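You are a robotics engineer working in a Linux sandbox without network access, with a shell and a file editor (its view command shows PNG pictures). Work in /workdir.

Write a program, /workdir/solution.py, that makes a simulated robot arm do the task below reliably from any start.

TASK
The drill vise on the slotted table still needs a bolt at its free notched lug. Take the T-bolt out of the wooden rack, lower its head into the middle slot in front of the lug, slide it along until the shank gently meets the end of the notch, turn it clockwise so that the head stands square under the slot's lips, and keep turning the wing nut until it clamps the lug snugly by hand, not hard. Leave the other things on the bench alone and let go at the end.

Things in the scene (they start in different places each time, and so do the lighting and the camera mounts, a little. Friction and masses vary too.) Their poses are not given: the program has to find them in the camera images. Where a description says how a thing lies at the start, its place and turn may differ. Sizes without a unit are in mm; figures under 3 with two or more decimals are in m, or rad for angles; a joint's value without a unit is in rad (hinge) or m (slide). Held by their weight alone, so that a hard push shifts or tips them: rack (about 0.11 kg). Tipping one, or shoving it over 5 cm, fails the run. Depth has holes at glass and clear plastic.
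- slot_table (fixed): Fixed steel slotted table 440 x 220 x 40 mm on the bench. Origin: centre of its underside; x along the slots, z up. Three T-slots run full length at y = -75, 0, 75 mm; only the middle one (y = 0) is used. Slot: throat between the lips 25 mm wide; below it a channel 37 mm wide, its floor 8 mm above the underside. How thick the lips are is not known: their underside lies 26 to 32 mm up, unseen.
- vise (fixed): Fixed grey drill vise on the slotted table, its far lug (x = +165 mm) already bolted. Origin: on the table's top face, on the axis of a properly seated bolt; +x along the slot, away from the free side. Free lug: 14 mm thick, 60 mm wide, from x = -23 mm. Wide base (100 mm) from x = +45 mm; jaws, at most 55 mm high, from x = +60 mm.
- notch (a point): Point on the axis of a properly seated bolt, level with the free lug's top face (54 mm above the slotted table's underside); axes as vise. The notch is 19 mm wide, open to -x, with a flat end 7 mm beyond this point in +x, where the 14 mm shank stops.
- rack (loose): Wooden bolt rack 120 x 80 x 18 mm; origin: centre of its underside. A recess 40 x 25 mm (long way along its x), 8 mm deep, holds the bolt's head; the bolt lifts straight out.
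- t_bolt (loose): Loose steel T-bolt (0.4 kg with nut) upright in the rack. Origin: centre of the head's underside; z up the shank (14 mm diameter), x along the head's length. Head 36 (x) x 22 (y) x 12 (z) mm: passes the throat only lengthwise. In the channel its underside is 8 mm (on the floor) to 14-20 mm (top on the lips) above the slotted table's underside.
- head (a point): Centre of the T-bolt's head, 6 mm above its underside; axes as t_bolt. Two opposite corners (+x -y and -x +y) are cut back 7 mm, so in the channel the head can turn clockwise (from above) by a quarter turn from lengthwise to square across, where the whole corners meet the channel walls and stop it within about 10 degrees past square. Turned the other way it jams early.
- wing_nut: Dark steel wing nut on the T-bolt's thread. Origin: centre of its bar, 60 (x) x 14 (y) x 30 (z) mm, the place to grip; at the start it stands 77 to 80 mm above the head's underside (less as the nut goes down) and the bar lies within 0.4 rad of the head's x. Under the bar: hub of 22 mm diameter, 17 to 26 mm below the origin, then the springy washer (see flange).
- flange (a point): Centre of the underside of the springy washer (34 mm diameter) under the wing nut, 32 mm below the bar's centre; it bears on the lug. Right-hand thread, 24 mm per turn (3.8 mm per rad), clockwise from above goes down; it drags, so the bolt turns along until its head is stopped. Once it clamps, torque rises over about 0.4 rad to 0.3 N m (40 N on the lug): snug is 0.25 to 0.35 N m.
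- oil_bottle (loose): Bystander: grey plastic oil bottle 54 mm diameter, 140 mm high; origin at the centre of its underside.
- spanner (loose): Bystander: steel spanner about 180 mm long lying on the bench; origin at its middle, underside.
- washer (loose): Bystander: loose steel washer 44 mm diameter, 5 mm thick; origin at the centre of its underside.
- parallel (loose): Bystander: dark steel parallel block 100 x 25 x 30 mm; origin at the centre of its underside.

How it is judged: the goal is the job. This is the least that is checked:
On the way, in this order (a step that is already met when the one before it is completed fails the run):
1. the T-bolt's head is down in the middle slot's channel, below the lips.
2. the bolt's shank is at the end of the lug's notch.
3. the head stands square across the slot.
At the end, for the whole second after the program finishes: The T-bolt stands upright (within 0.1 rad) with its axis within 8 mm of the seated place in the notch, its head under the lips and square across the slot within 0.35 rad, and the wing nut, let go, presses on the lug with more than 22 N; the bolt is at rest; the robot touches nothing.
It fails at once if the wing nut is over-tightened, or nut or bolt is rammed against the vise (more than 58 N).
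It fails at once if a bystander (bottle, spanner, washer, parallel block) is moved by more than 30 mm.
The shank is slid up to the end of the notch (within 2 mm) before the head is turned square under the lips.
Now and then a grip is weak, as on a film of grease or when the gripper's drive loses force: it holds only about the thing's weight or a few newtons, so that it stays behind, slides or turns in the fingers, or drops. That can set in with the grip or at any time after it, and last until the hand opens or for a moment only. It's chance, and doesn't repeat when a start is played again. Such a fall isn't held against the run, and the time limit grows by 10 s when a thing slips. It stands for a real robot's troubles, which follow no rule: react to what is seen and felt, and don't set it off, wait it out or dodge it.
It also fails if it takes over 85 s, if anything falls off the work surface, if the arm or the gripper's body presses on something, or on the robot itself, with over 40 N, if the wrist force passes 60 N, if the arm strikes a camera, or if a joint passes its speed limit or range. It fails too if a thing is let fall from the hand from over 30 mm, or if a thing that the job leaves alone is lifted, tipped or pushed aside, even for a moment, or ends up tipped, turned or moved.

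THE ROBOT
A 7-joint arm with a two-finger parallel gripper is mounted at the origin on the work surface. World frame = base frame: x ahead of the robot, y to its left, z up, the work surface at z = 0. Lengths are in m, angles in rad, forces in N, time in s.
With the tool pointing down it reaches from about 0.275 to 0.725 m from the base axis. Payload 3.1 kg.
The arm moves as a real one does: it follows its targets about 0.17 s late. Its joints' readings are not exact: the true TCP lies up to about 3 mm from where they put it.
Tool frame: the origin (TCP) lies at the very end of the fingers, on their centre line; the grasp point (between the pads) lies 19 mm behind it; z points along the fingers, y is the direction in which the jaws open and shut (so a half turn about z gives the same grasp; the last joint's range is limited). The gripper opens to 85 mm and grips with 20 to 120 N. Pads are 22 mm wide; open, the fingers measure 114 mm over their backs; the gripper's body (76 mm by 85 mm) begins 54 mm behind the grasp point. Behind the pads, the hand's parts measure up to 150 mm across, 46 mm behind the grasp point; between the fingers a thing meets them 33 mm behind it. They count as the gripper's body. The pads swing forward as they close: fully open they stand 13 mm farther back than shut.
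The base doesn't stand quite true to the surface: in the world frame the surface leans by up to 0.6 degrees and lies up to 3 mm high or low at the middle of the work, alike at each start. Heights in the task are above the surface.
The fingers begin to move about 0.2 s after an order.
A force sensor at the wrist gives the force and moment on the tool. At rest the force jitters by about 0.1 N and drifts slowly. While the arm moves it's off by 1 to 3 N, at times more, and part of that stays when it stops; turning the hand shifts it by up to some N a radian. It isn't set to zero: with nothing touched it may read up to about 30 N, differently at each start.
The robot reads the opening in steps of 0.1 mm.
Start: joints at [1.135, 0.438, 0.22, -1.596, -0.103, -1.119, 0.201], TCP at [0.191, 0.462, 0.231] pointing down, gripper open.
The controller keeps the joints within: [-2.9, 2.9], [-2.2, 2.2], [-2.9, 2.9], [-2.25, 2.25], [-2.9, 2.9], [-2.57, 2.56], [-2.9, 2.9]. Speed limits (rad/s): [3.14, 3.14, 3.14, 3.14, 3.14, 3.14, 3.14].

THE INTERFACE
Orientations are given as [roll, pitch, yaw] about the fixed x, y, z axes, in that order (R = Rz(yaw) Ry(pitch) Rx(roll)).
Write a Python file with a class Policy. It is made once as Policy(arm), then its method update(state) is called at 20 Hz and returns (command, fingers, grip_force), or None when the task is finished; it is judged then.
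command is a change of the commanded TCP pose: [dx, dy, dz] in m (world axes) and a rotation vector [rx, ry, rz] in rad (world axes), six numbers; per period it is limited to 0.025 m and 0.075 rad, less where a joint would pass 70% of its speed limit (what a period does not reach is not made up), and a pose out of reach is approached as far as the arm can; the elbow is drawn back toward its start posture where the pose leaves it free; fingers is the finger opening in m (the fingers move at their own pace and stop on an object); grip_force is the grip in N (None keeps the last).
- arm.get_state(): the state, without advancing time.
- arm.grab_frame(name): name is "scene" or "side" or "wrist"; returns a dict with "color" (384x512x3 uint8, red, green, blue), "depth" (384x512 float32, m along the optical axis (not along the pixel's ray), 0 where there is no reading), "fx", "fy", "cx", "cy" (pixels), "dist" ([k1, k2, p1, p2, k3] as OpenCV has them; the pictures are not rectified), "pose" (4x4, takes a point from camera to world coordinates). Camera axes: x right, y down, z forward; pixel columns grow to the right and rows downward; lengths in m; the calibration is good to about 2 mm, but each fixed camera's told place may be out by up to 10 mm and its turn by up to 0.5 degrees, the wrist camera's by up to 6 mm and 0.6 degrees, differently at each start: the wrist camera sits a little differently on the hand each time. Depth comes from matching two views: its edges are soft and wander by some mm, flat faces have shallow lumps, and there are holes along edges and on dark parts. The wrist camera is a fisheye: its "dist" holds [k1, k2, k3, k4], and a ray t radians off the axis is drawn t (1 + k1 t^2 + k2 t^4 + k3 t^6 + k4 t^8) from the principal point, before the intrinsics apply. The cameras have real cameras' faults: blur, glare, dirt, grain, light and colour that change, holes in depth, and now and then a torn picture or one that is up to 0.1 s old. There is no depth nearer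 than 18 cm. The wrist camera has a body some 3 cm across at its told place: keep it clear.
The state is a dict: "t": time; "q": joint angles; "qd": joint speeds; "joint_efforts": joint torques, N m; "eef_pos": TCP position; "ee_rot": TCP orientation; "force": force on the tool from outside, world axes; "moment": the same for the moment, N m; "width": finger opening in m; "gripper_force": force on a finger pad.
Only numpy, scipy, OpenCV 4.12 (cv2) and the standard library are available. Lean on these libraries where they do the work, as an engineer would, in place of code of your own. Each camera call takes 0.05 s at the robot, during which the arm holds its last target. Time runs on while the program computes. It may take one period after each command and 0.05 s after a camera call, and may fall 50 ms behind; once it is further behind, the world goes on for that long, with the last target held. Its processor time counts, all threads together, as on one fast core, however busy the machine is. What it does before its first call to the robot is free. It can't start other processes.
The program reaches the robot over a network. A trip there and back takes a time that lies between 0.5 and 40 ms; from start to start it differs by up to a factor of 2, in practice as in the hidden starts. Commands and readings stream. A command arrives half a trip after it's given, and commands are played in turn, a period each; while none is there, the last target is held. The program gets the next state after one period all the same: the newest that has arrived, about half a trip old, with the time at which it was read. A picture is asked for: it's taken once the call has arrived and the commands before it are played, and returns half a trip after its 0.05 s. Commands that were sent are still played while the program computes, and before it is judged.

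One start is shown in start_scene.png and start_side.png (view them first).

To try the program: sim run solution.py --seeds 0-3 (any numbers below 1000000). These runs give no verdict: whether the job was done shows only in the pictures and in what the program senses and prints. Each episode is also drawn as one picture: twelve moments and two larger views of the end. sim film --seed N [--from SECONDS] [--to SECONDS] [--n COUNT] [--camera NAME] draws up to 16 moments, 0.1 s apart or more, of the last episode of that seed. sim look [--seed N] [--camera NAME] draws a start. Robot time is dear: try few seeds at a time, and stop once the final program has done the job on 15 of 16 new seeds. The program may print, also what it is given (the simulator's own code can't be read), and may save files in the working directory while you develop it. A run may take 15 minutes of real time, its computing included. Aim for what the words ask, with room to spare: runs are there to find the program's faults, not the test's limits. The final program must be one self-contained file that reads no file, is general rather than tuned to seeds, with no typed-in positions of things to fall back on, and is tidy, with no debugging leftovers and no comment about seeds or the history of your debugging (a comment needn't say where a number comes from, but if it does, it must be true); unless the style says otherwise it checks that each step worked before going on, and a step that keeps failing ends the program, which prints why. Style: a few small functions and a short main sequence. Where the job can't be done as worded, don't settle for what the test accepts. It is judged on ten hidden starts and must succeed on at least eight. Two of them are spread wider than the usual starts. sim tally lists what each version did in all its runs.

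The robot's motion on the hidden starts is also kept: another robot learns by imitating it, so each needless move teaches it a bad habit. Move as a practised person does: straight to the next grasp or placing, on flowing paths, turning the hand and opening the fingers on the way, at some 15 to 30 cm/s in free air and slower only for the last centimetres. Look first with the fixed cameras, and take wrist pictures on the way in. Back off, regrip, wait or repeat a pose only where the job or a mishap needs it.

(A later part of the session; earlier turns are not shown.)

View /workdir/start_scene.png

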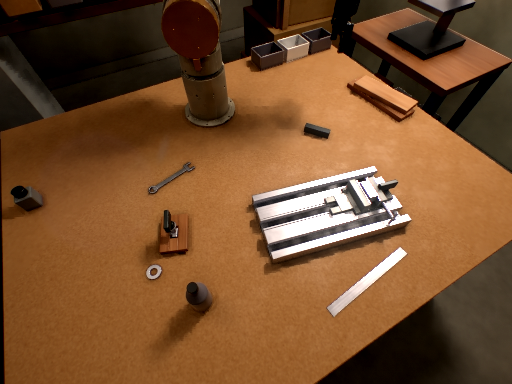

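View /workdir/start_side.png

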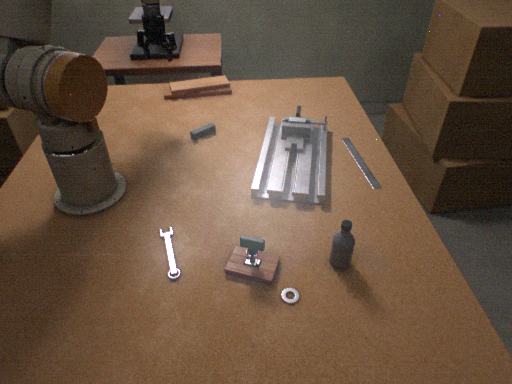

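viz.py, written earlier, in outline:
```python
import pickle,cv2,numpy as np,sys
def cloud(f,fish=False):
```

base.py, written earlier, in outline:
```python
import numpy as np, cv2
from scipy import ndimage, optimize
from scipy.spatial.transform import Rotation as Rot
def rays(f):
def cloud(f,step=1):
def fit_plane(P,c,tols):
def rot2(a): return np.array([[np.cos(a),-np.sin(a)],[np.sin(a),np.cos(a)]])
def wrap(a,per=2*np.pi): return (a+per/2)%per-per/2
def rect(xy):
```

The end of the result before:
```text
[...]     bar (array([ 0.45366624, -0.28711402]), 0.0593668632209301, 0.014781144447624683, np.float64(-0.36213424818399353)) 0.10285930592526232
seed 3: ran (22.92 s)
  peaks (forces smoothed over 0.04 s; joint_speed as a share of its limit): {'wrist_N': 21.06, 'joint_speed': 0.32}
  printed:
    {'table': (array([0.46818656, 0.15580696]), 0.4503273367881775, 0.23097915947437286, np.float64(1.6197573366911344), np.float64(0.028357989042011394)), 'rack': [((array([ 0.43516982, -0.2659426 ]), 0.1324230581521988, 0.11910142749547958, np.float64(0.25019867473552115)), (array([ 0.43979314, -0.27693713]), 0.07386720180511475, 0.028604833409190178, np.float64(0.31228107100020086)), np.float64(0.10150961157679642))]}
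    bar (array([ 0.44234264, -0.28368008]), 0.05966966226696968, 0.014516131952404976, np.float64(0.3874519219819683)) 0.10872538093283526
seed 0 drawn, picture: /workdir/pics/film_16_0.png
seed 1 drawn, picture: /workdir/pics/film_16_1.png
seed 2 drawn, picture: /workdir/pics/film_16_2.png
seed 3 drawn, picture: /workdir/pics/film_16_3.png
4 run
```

```bash
cd /workdir; cat > v2.py <<'E'
import pickle,cv2,numpy as np,sys
from viz import *
for i in map(int,sys.argv[1:]):
    log,fr=pickle.load(open(f'd2/e{i:02d}.pkl','rb'))
    F={t:f for t,f,s in fr}
    tags=['rack200','rack160','pre','grip','lift','slot160','slot125','turned']
    a=[F[t]['color'][...,::-1] for t in tags];b=[hcol(cloud(F[t])[...,2]) for t in tags]
    cv2.imwrite(f'pics/e{i}.png',np.vstack([np.hstack(a[:4]),np.hstack(b[:4]),np.hstack(a[4:]),np.hstack(b[4:])]))
E
ls d2; python3 v2.py 0 1 2 3
```

View /workdir/pics/e0.png

View /workdir/pics/e2.png

View /workdir/pics/film_16_3.png

```text
e00.pkl
e01.pkl
e02.pkl
e03.pkl
```

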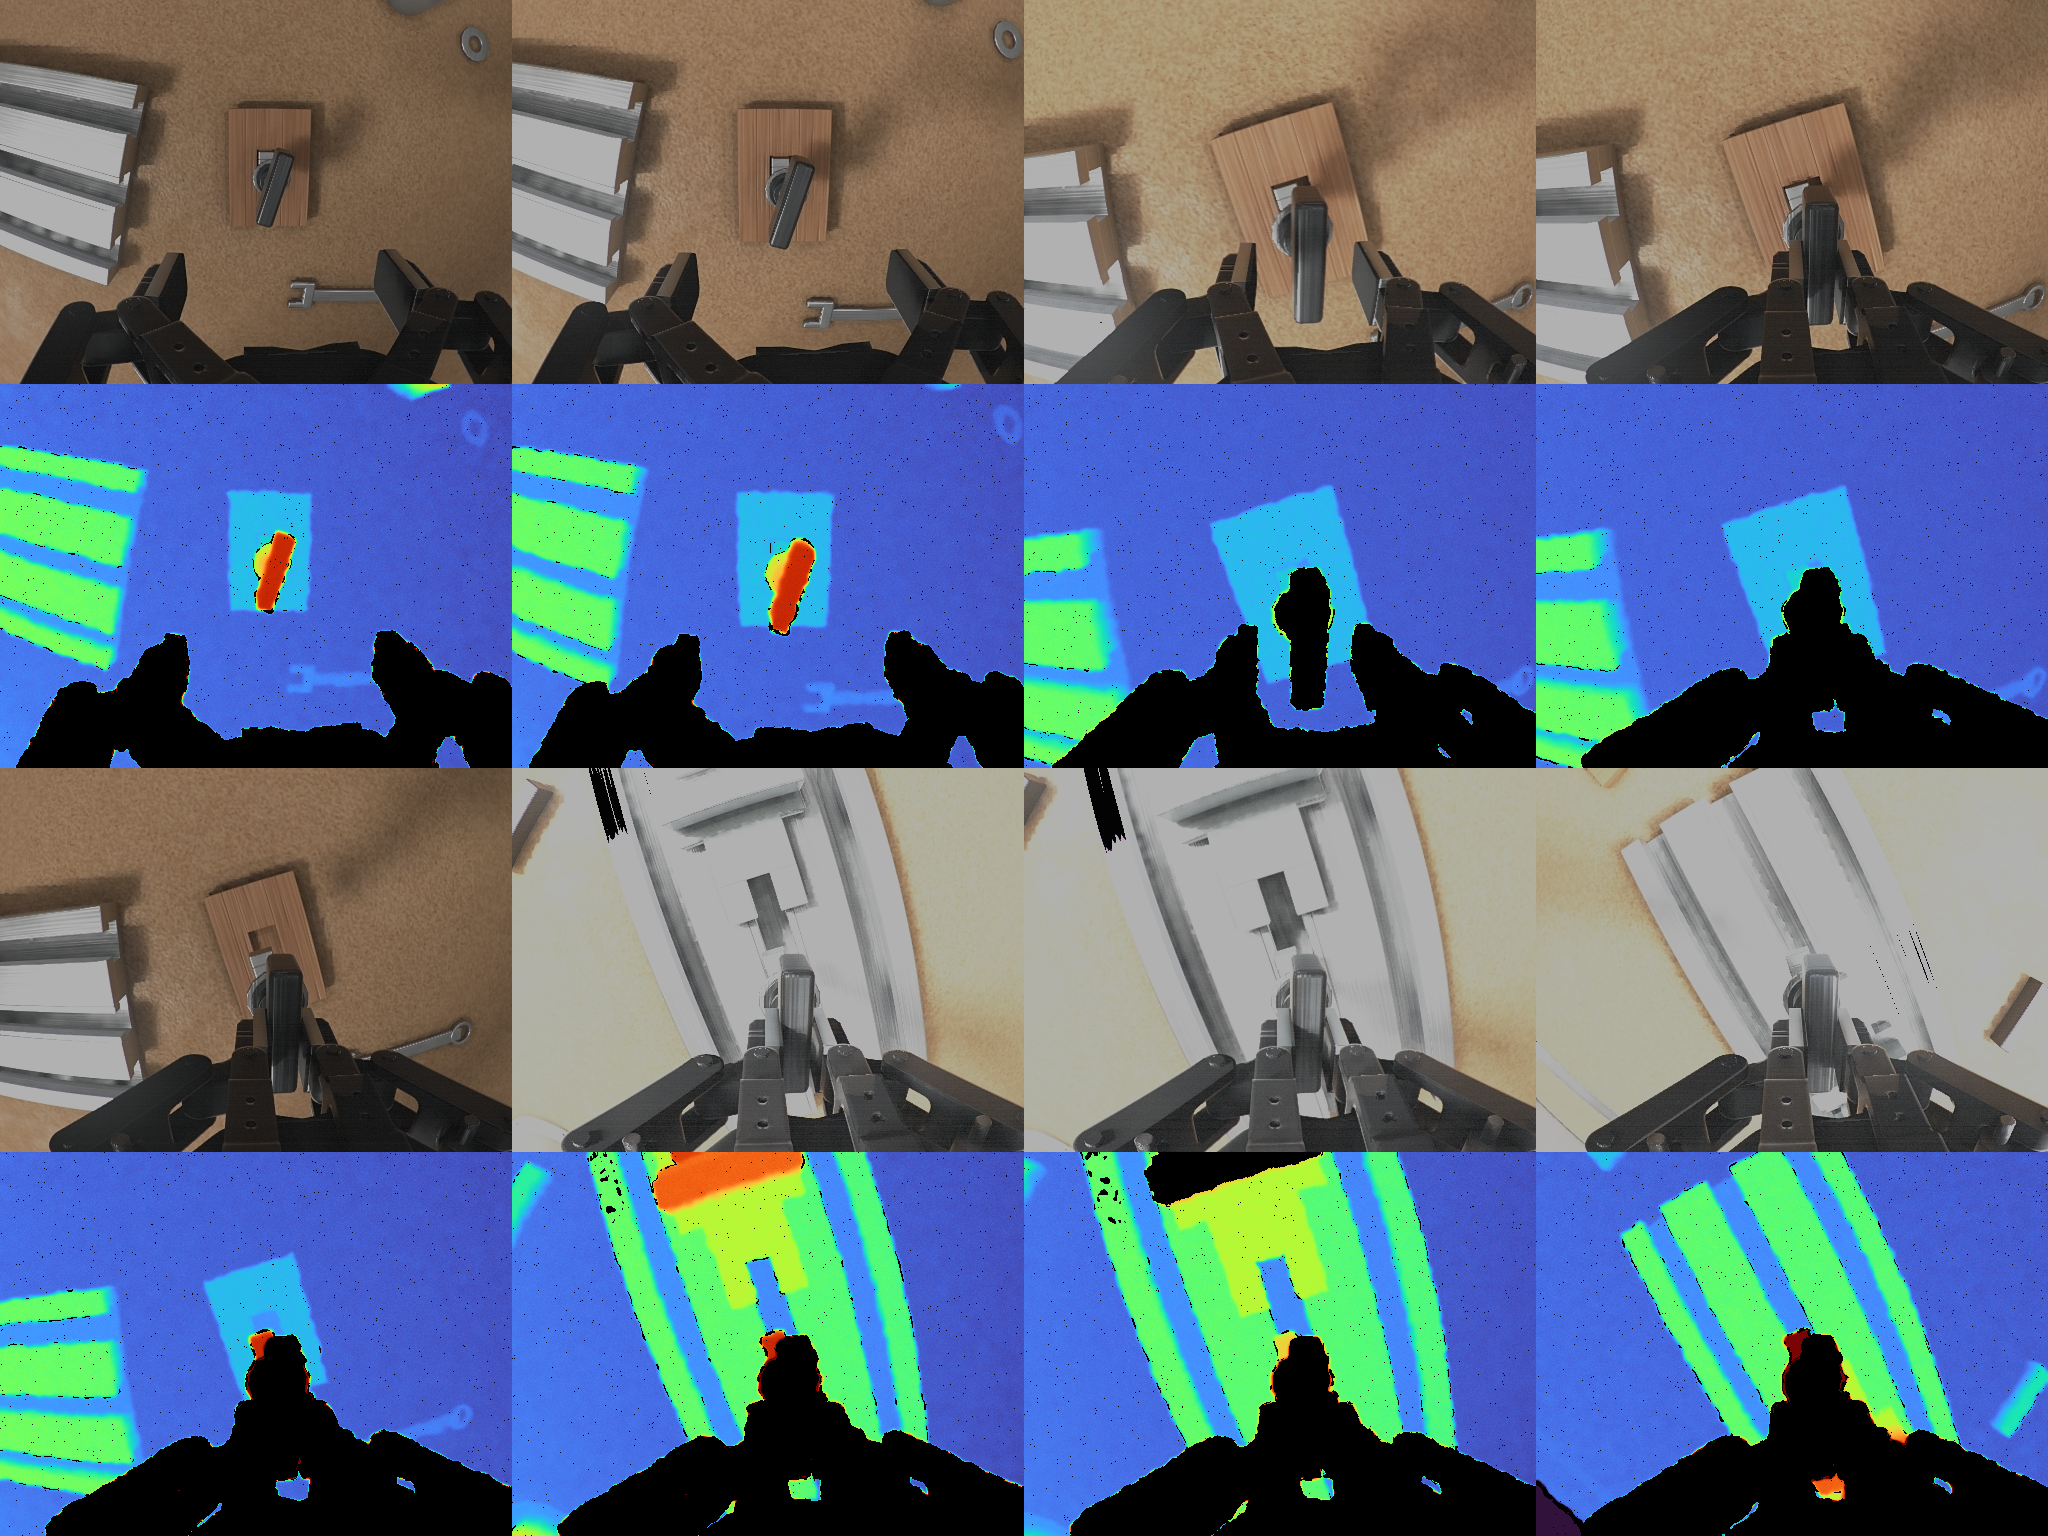

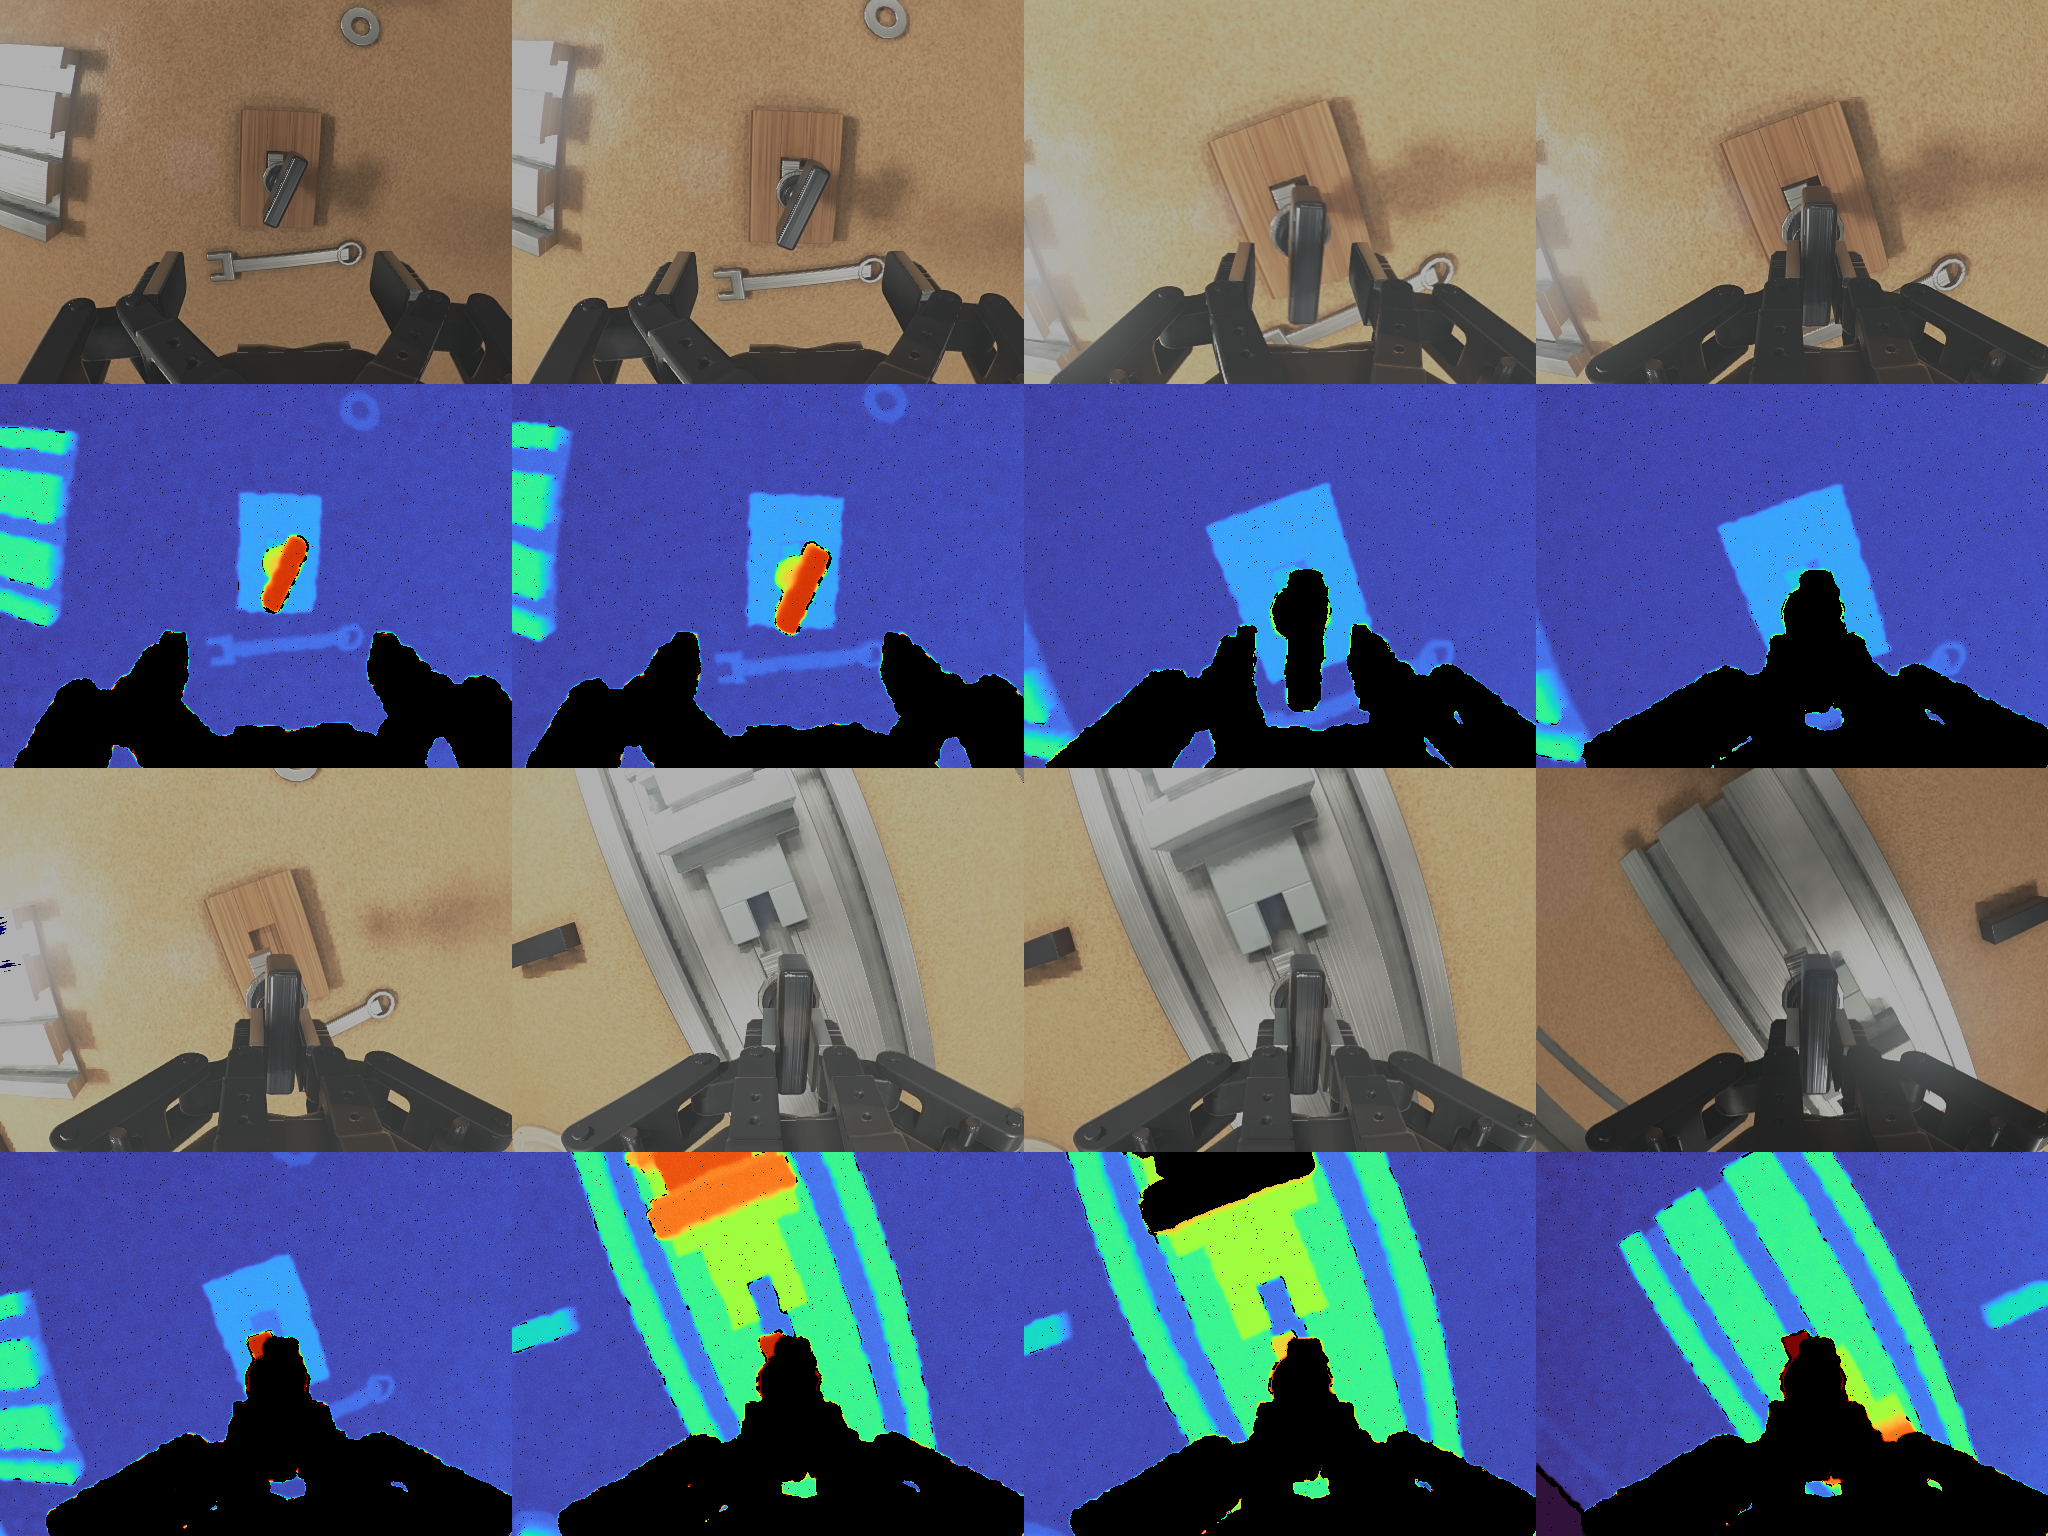

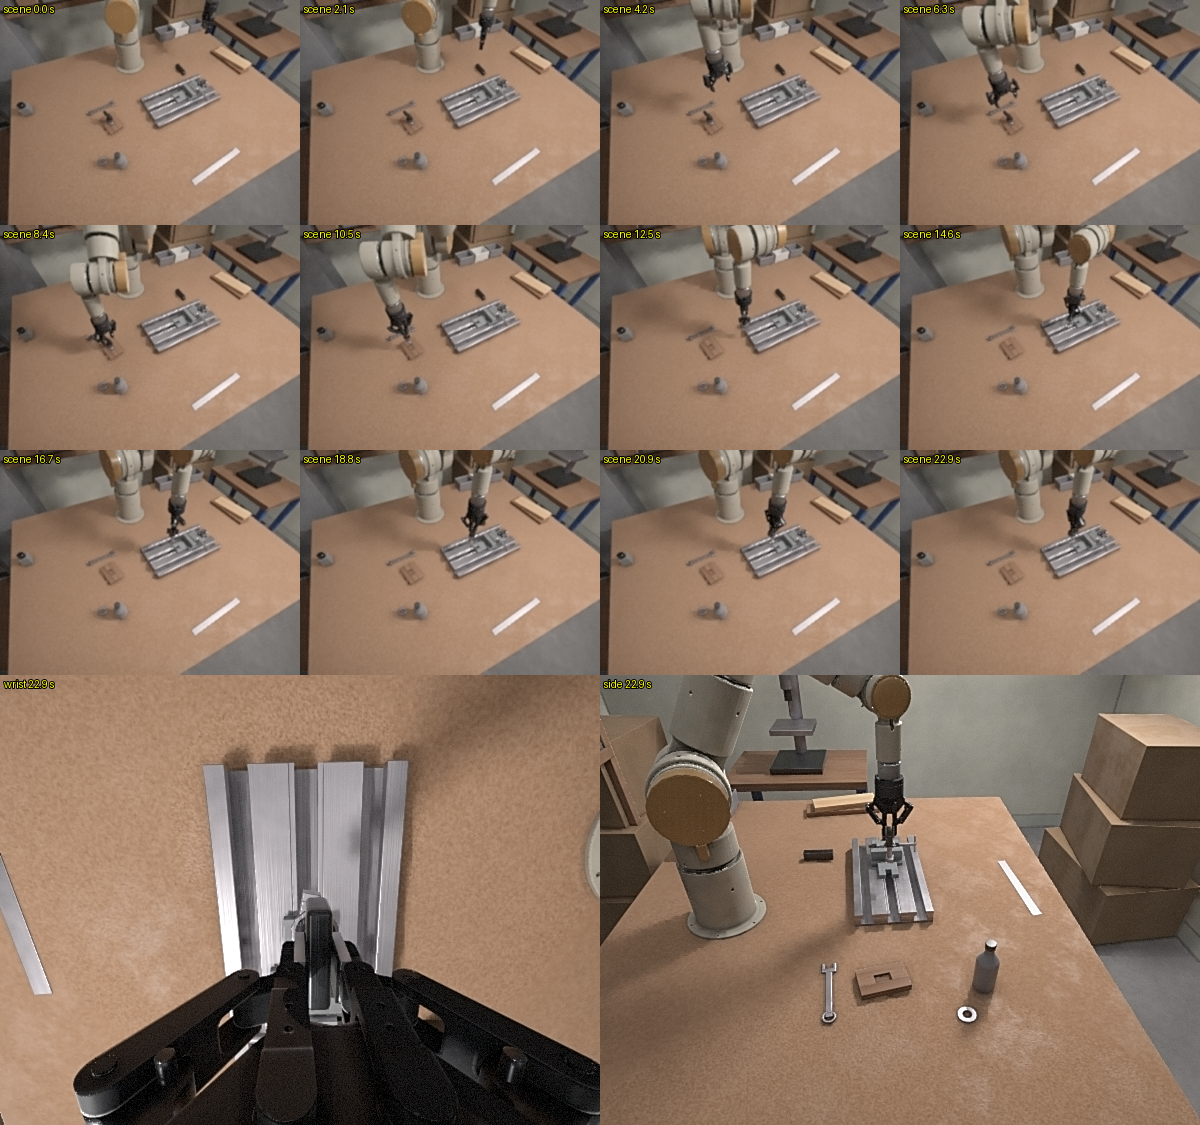

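```bash
cd /workdir; python3 -c "import matplotlib; print(matplotlib.__version__)"; cat > plot.py <<'E'
import cv2,numpy as np
COL=[(0,0,220),(0,150,0),(220,0,0),(0,160,200),(160,0,160)]
def panel(t,Y,title,W=950,H=210,marks=()):
    im=np.full((H,W,3),255,np.uint8);Y=np.array(Y,float).reshape(len(t),-1);lo,hi=np.nanmin(Y),np.nanmax(Y);hi+=1e-9
    X=lambda v:int(55+(v-t[0])/(t[-1]-t[0])*(W-60));Z=lambda v:int(H-15-(v-lo)/(hi-lo)*(H-25))
    for v in np.linspace(lo,hi,5): cv2.line(im,(55,Z(v)),(W,Z(v)),(225,)*3);cv2.putText(im,f'{v:.3g}',(0,Z(v)+4),0,.38,(0,0,0))
    for v in np.arange(np.ceil(t[0]),t[-1]): cv2.line(im,(X(v),0),(X(v),H-12),(235,)*3);cv2.putText(im,f'{v:.0f}',(X(v)-5,H-2),0,.35,(0,0,0))
    for k in range(Y.shape[1]): cv2.polylines(im,[np.array([(X(a),Z(b)) for a,b in zip(t,Y[:,k])])],False,COL[k],1,cv2.LINE_AA)
    cv2.putText(im,title,(60,14),0,.5,(0,0,0));return im
E
cat > p1.py <<'E'
import pickle;from plot import *
from base import wrap
cols=[]
for i in (0,3):
    log,fr=pickle.load(open(f'd2/e{i:02d}.pkl','rb'));g=lambda k:np.array([l[k] for l in log]);t=g('t')
    cols.append(np.vstack([panel(t,g('p'),'p'),panel(t,np.clip(g('eef_pos')-g('p'),-.004,.004)*1e3,'err'),panel(t,g('force')-g('force')[0],'F'),panel(t,g('moment')-g('moment')[0],'M'),panel(t,(g('moment')-g('moment')[0])[:,2],'Mz'),panel(t,np.c_[g('q')[:,6],g('yaw')],'q7,yaw'),panel(t,np.c_[g('width')*1e3,g('gripper_force')],'w'),panel(t,np.c_[wrap(g('ee_rot')[:,0]-np.pi),g('ee_rot')[:,1],np.clip(g('ee_rot')[:,2]-g('yaw'),-.01,.01)],'rp')]))
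    print(g('width')[-1],np.diff(t)[:8])
cv2.imwrite('pics/p.png',np.hstack(cols))
E
python3 p1.py
```

View /workdir/pics/p.png

```text
0.012672000000000001 [0.2167 0.05   0.05   0.05   0.05   0.05   0.05   0.05  ]
0.012672000000000001 [0.2167 0.05   0.05   0.05   0.05   0.05   0.05   0.05  ]
Traceback (most recent call last):
  File "<string>", line 1, in <module>
    import matplotlib; print(matplotlib.__version__)
    ^^^^^^^^^^^^^^^^^
ModuleNotFoundError: No module named 'matplotlib'
```

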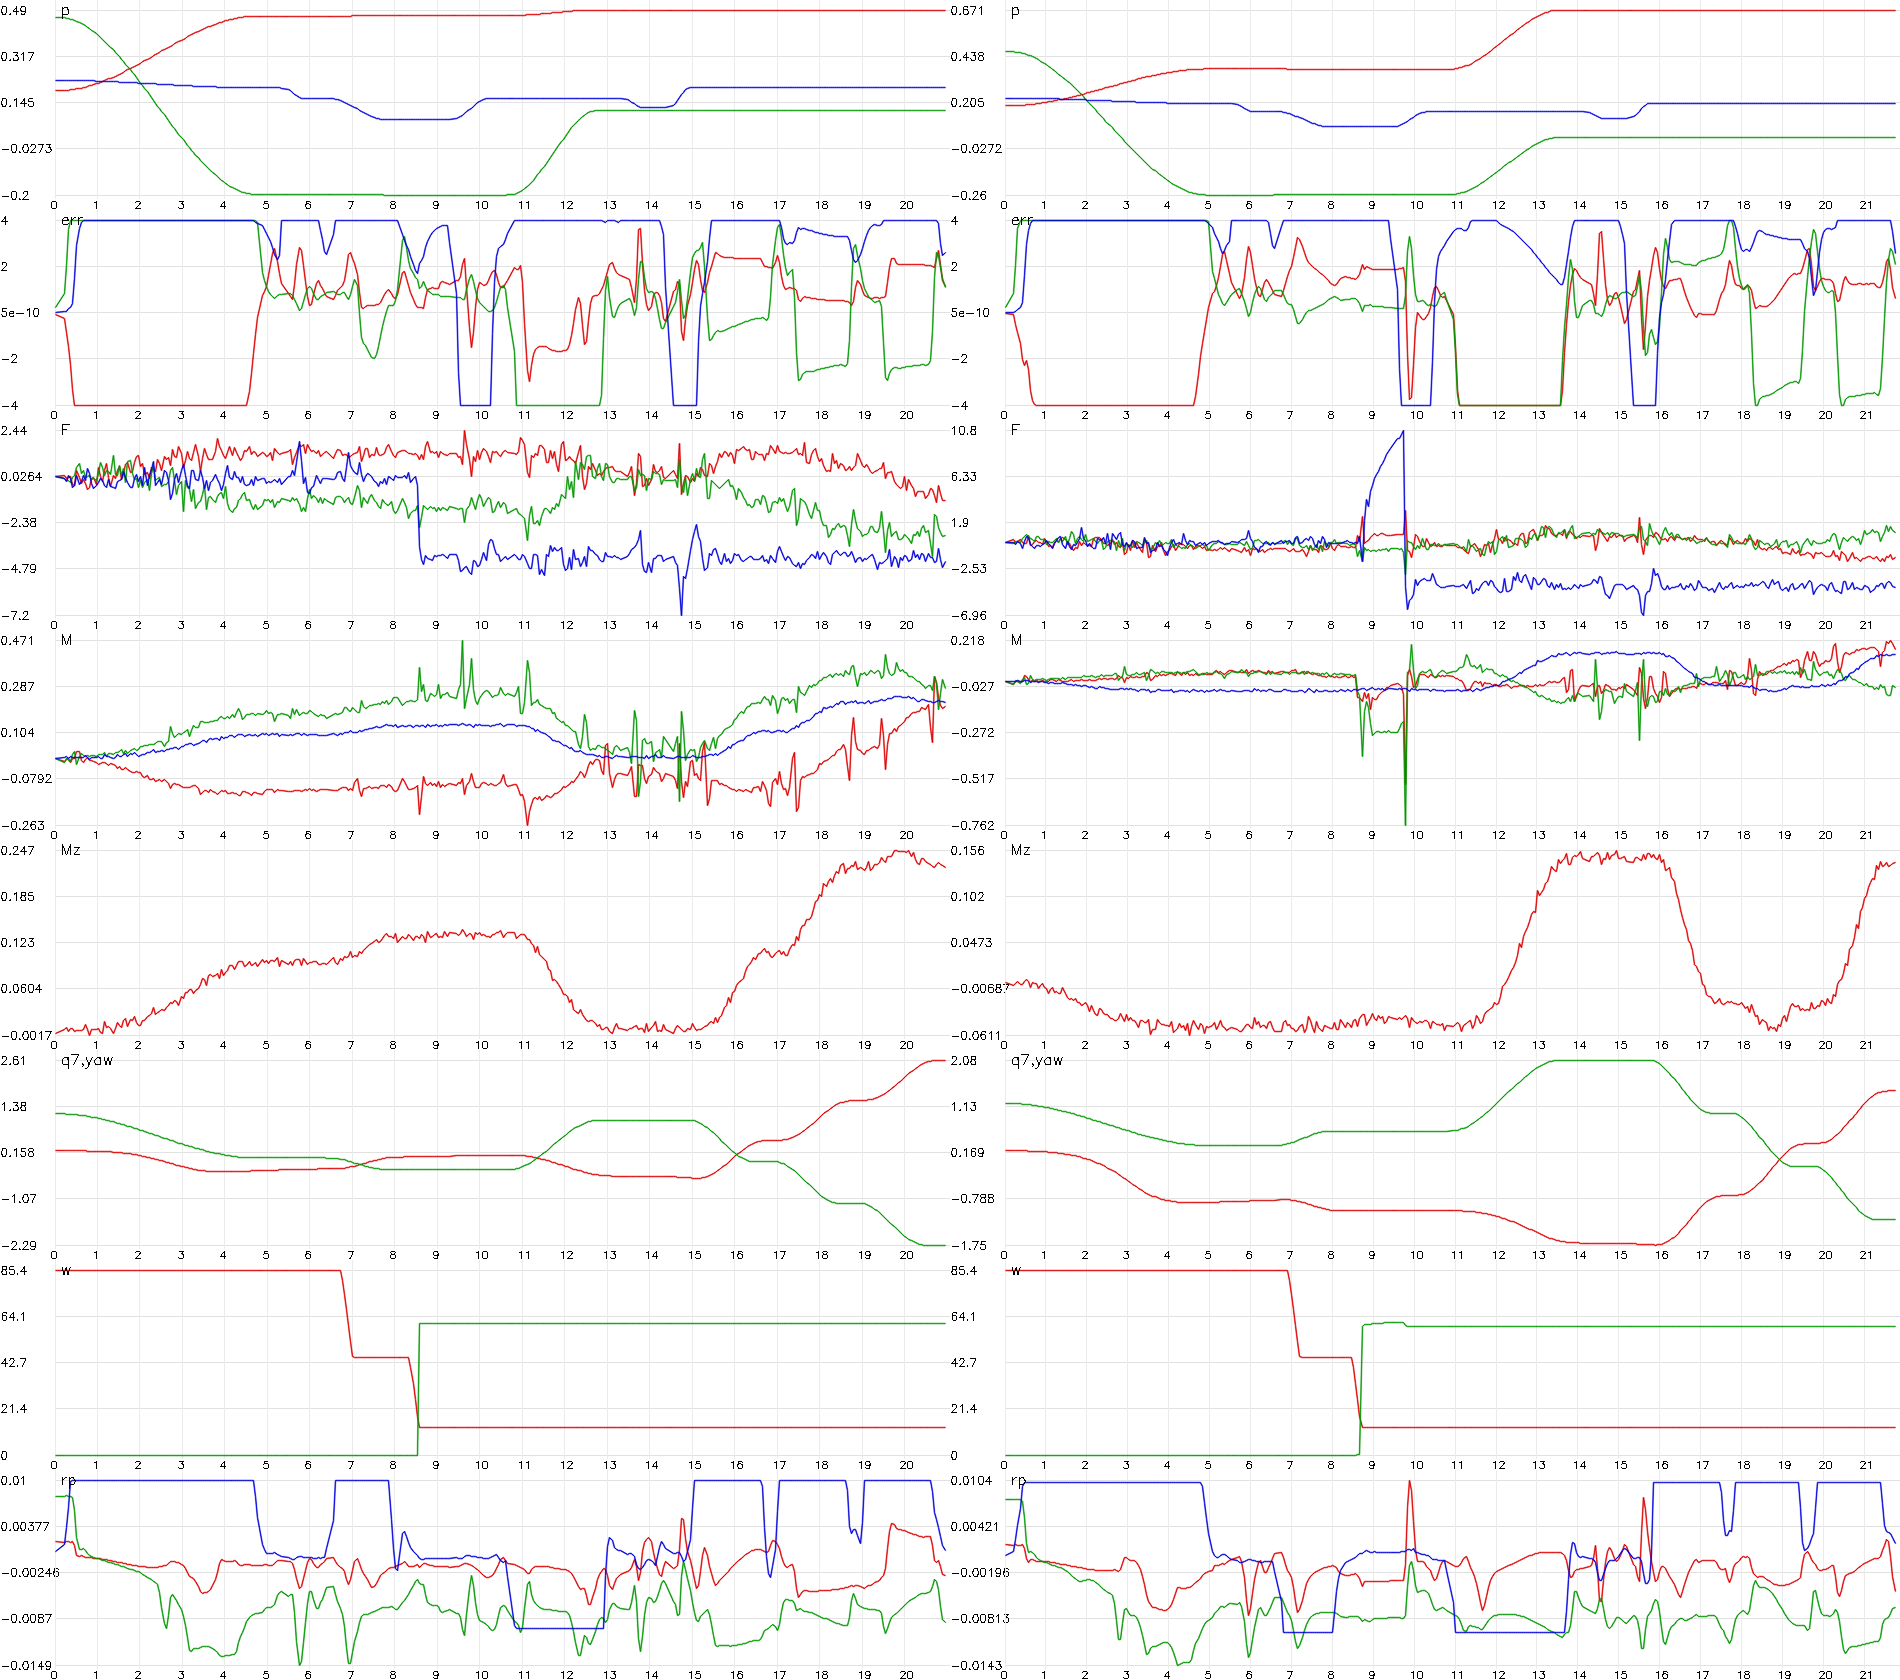

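```bash
cd /workdir; cat > p2.py <<'E'
import pickle;from plot import *
from base import wrap
np.set_printoptions(precision=3,suppress=True,linewidth=150)
cols=[]
for i in (0,1,2,3):
    log,fr=pickle.load(open(f'd2/e{i:02d}.pkl','rb'));g=lambda k:np.array([l[k] for l in log]);t=g('t')
    y=g('ee_rot')[:,2];held=g('width')<.02
    A=np.c_[np.ones(len(y)),np.cos(y),np.sin(y),held];W=np.c_[g('force'),g('moment')];m=(t<8)|(t>10.7)
    c=np.linalg.lstsq(A[m],W[m],rcond=None)[0];r=W-A@c;print(c,r[m].std(0))
    if i in(1,2):continue
    p=g('p');pd=np.c_[[np.interp(t-.2,t,p[:,k]) for k in range(3)]].T
    s=t>12
    cols.append(np.vstack([panel(t[s],(g('eef_pos')-pd-[.0014,.0006,.0035])[s]*1e3,'err',H=300),panel(t[s],g('qd')[s,:4].clip(-.1,.1),'qd'),panel(t[s],g('q')[s,:5]-g('q')[s,:5][-1],'q'),panel(t[m],r[m,:3],'F'),panel(t[m],r[m,5],'Mz'),panel(t,g('joint_efforts')[:,6],'tau7')]))
cv2.imwrite('pics/p.png',np.hstack(cols))
E
python3 p2.py
```

View /workdir/pics/p.png

```text
[[  6.033  11.043 -20.901   0.389  -0.229  -0.011]
 [  1.569   0.115   0.03   -0.206   0.035  -0.024]
 [ -0.346   1.607  -0.023  -0.023  -0.173  -0.119]
 [ -0.016  -0.074  -4.133  -0.007   0.023  -0.001]] [0.354 0.446 0.434 0.036 0.03  0.004]
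[[ 5.636 -0.275  0.109  0.001 -0.08   0.001]
 [ 0.33  -0.286  0.066 -0.021  0.002  0.007]
 [ 0.108  0.26   0.037 -0.004  0.004 -0.046]
 [ 0.009 -0.084 -4.146 -0.005  0.006 -0.   ]] [0.393 0.369 0.423 0.033 0.03  0.004]
[[ -0.8    -4.485 -17.937   0.045  -0.033  -0.001]
 [  0.039  -0.452   0.093   0.253  -0.     -0.004]
 [  0.351   0.059  -0.007   0.014   0.282  -0.069]
 [  0.079  -0.019  -4.085  -0.004   0.028   0.001]] [0.353 0.424 0.422 0.034 0.029 0.004]
[[  1.392 -10.726  -5.492  -0.054  -0.031  -0.015]
 [ -0.538  -0.996   0.053   0.013   0.111  -0.167]
 [  0.894  -0.495   0.084  -0.105   0.033  -0.074]
 [  0.032  -0.148  -4.125  -0.003   0.014  -0.001]] [0.353 0.357 0.461 0.027 0.028 0.004]
```

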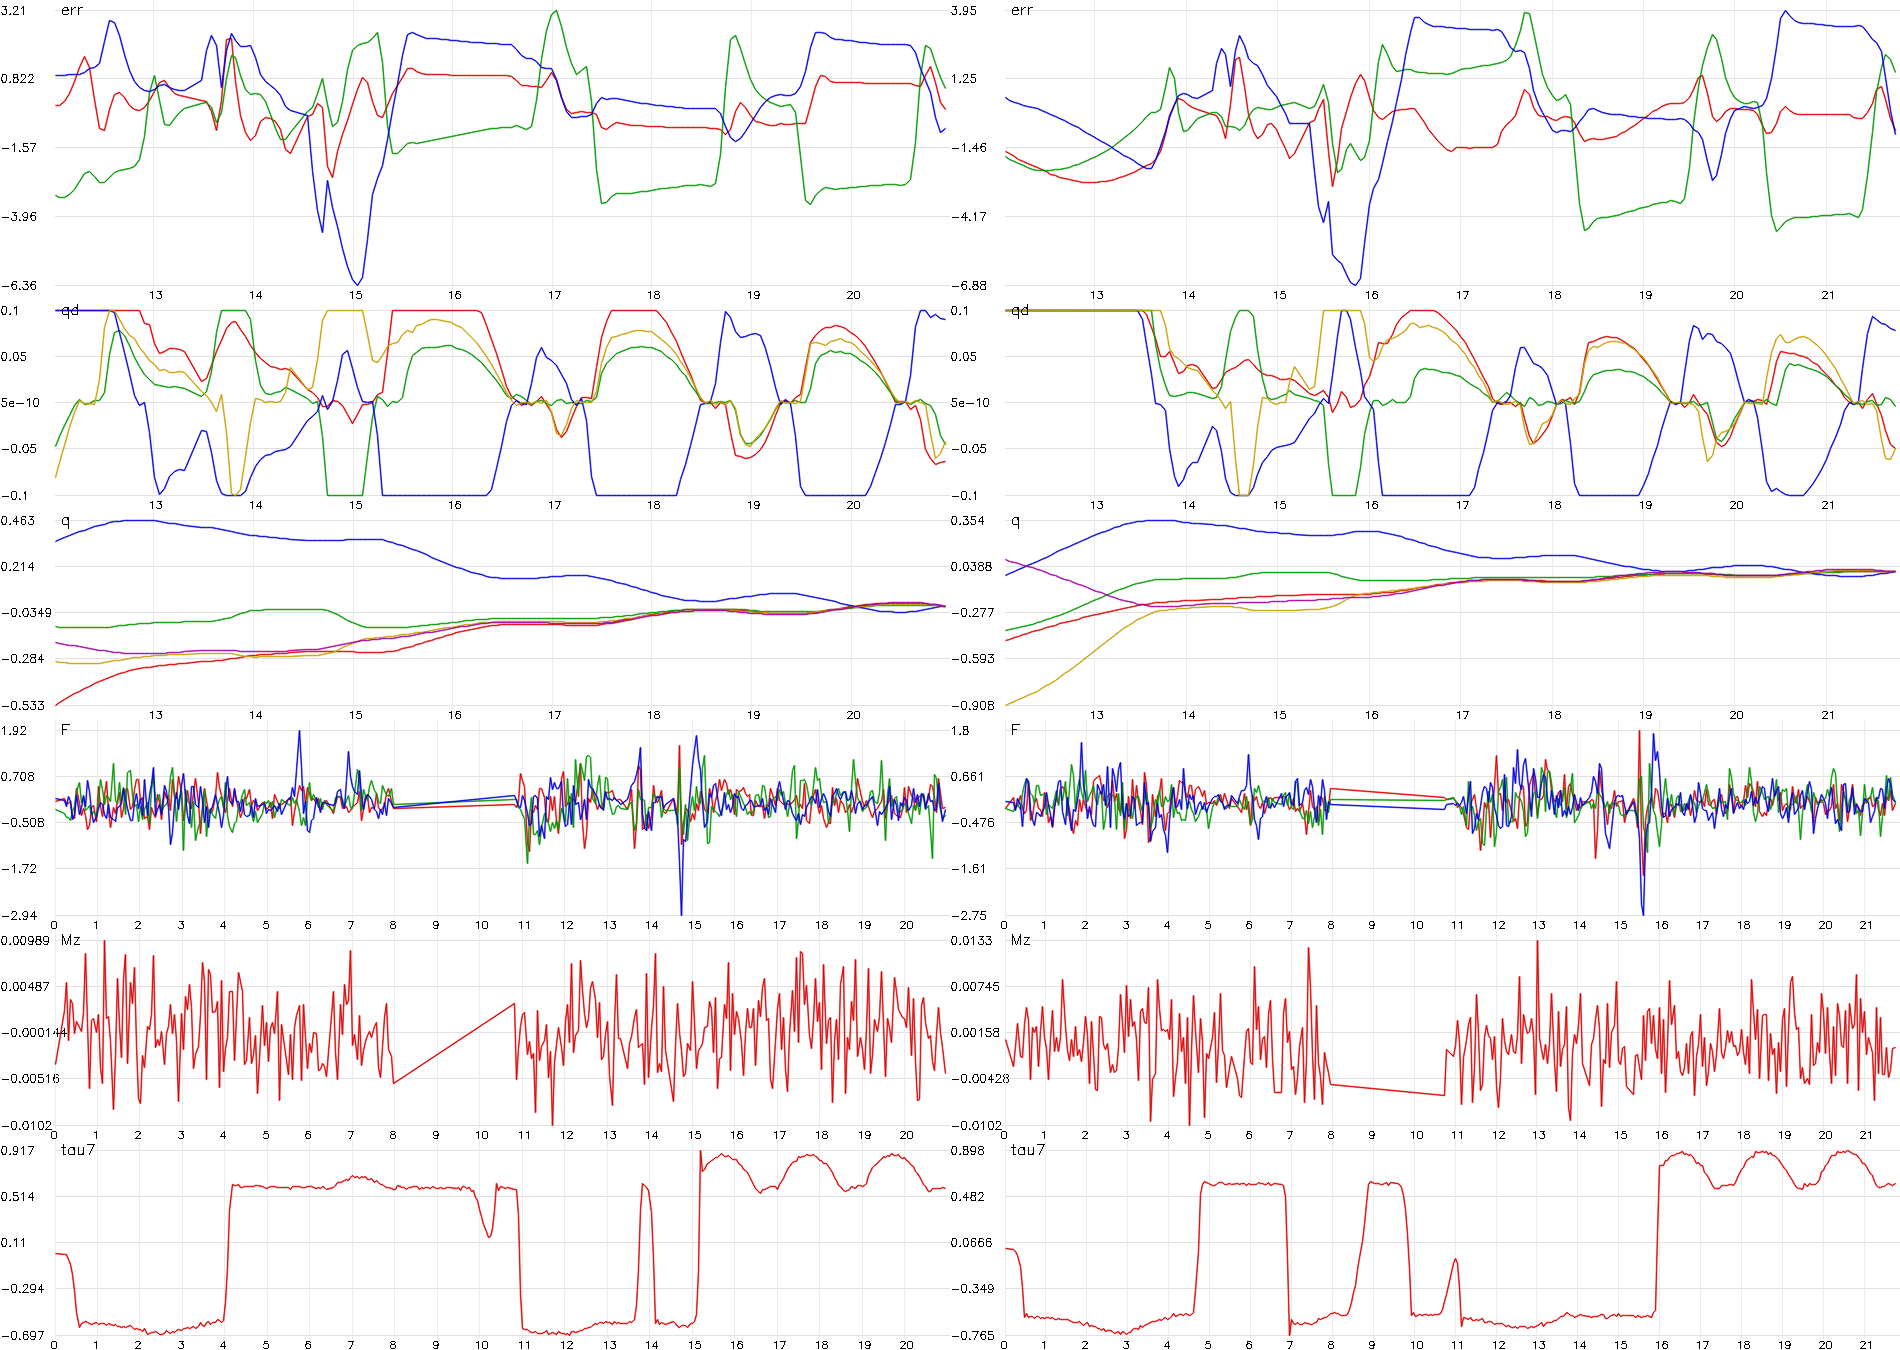

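```bash
cd /workdir; cat > v3.py <<'E'
import pickle,cv2,numpy as np
from base import *
def tool(st):
    T=np.eye(4);T[:3,:3]=Rot.from_euler('xyz',st['ee_rot']).as_matrix();T[:3,3]=st['eef_pos'];return T
def proj(f,X,P):
    C=(P-X[:3,3])@X[:3,:3];K=np.array([[f['fx'],0,f['cx']],[0,f['fy'],f['cy']],[0,0,1]])
    return cv2.fisheye.distortPoints((C[:,:2]/C[:,2:]).reshape(-1,1,2),K,f['dist']).reshape(-1,2)
if __name__=='__main__':
  rows=[]
  for i in range(12):
    d=pickle.load(open(f'data/s{i:02d}.pkl','rb'));f=d['wrist'][0];X=np.linalg.inv(tool(d['st']))@f['pose']
    im=cv2.resize(f['color'][...,::-1],None,fx=4,fy=4,interpolation=cv2.INTER_CUBIC)
    for s in(-1,1):
        P=np.array([[.011,s*.0427,-.05],[.011,s*.0427,-.013],[-.011,s*.0427,-.013],[-.011,s*.0427,-.05]])
        cv2.polylines(im,[((proj(f,X,P)+.5)*4).astype(int)],True,(0,255,0),1)
    rows.append(np.hstack([im[230*4:350*4,135*4:205*4],im[230*4:350*4,350*4:420*4]]))
  cv2.imwrite('pics/h.png',np.vstack([np.hstack(rows[k*3:k*3+3]) for k in range(4)]))
E
python3 v3.py
```

View /workdir/pics/h.png

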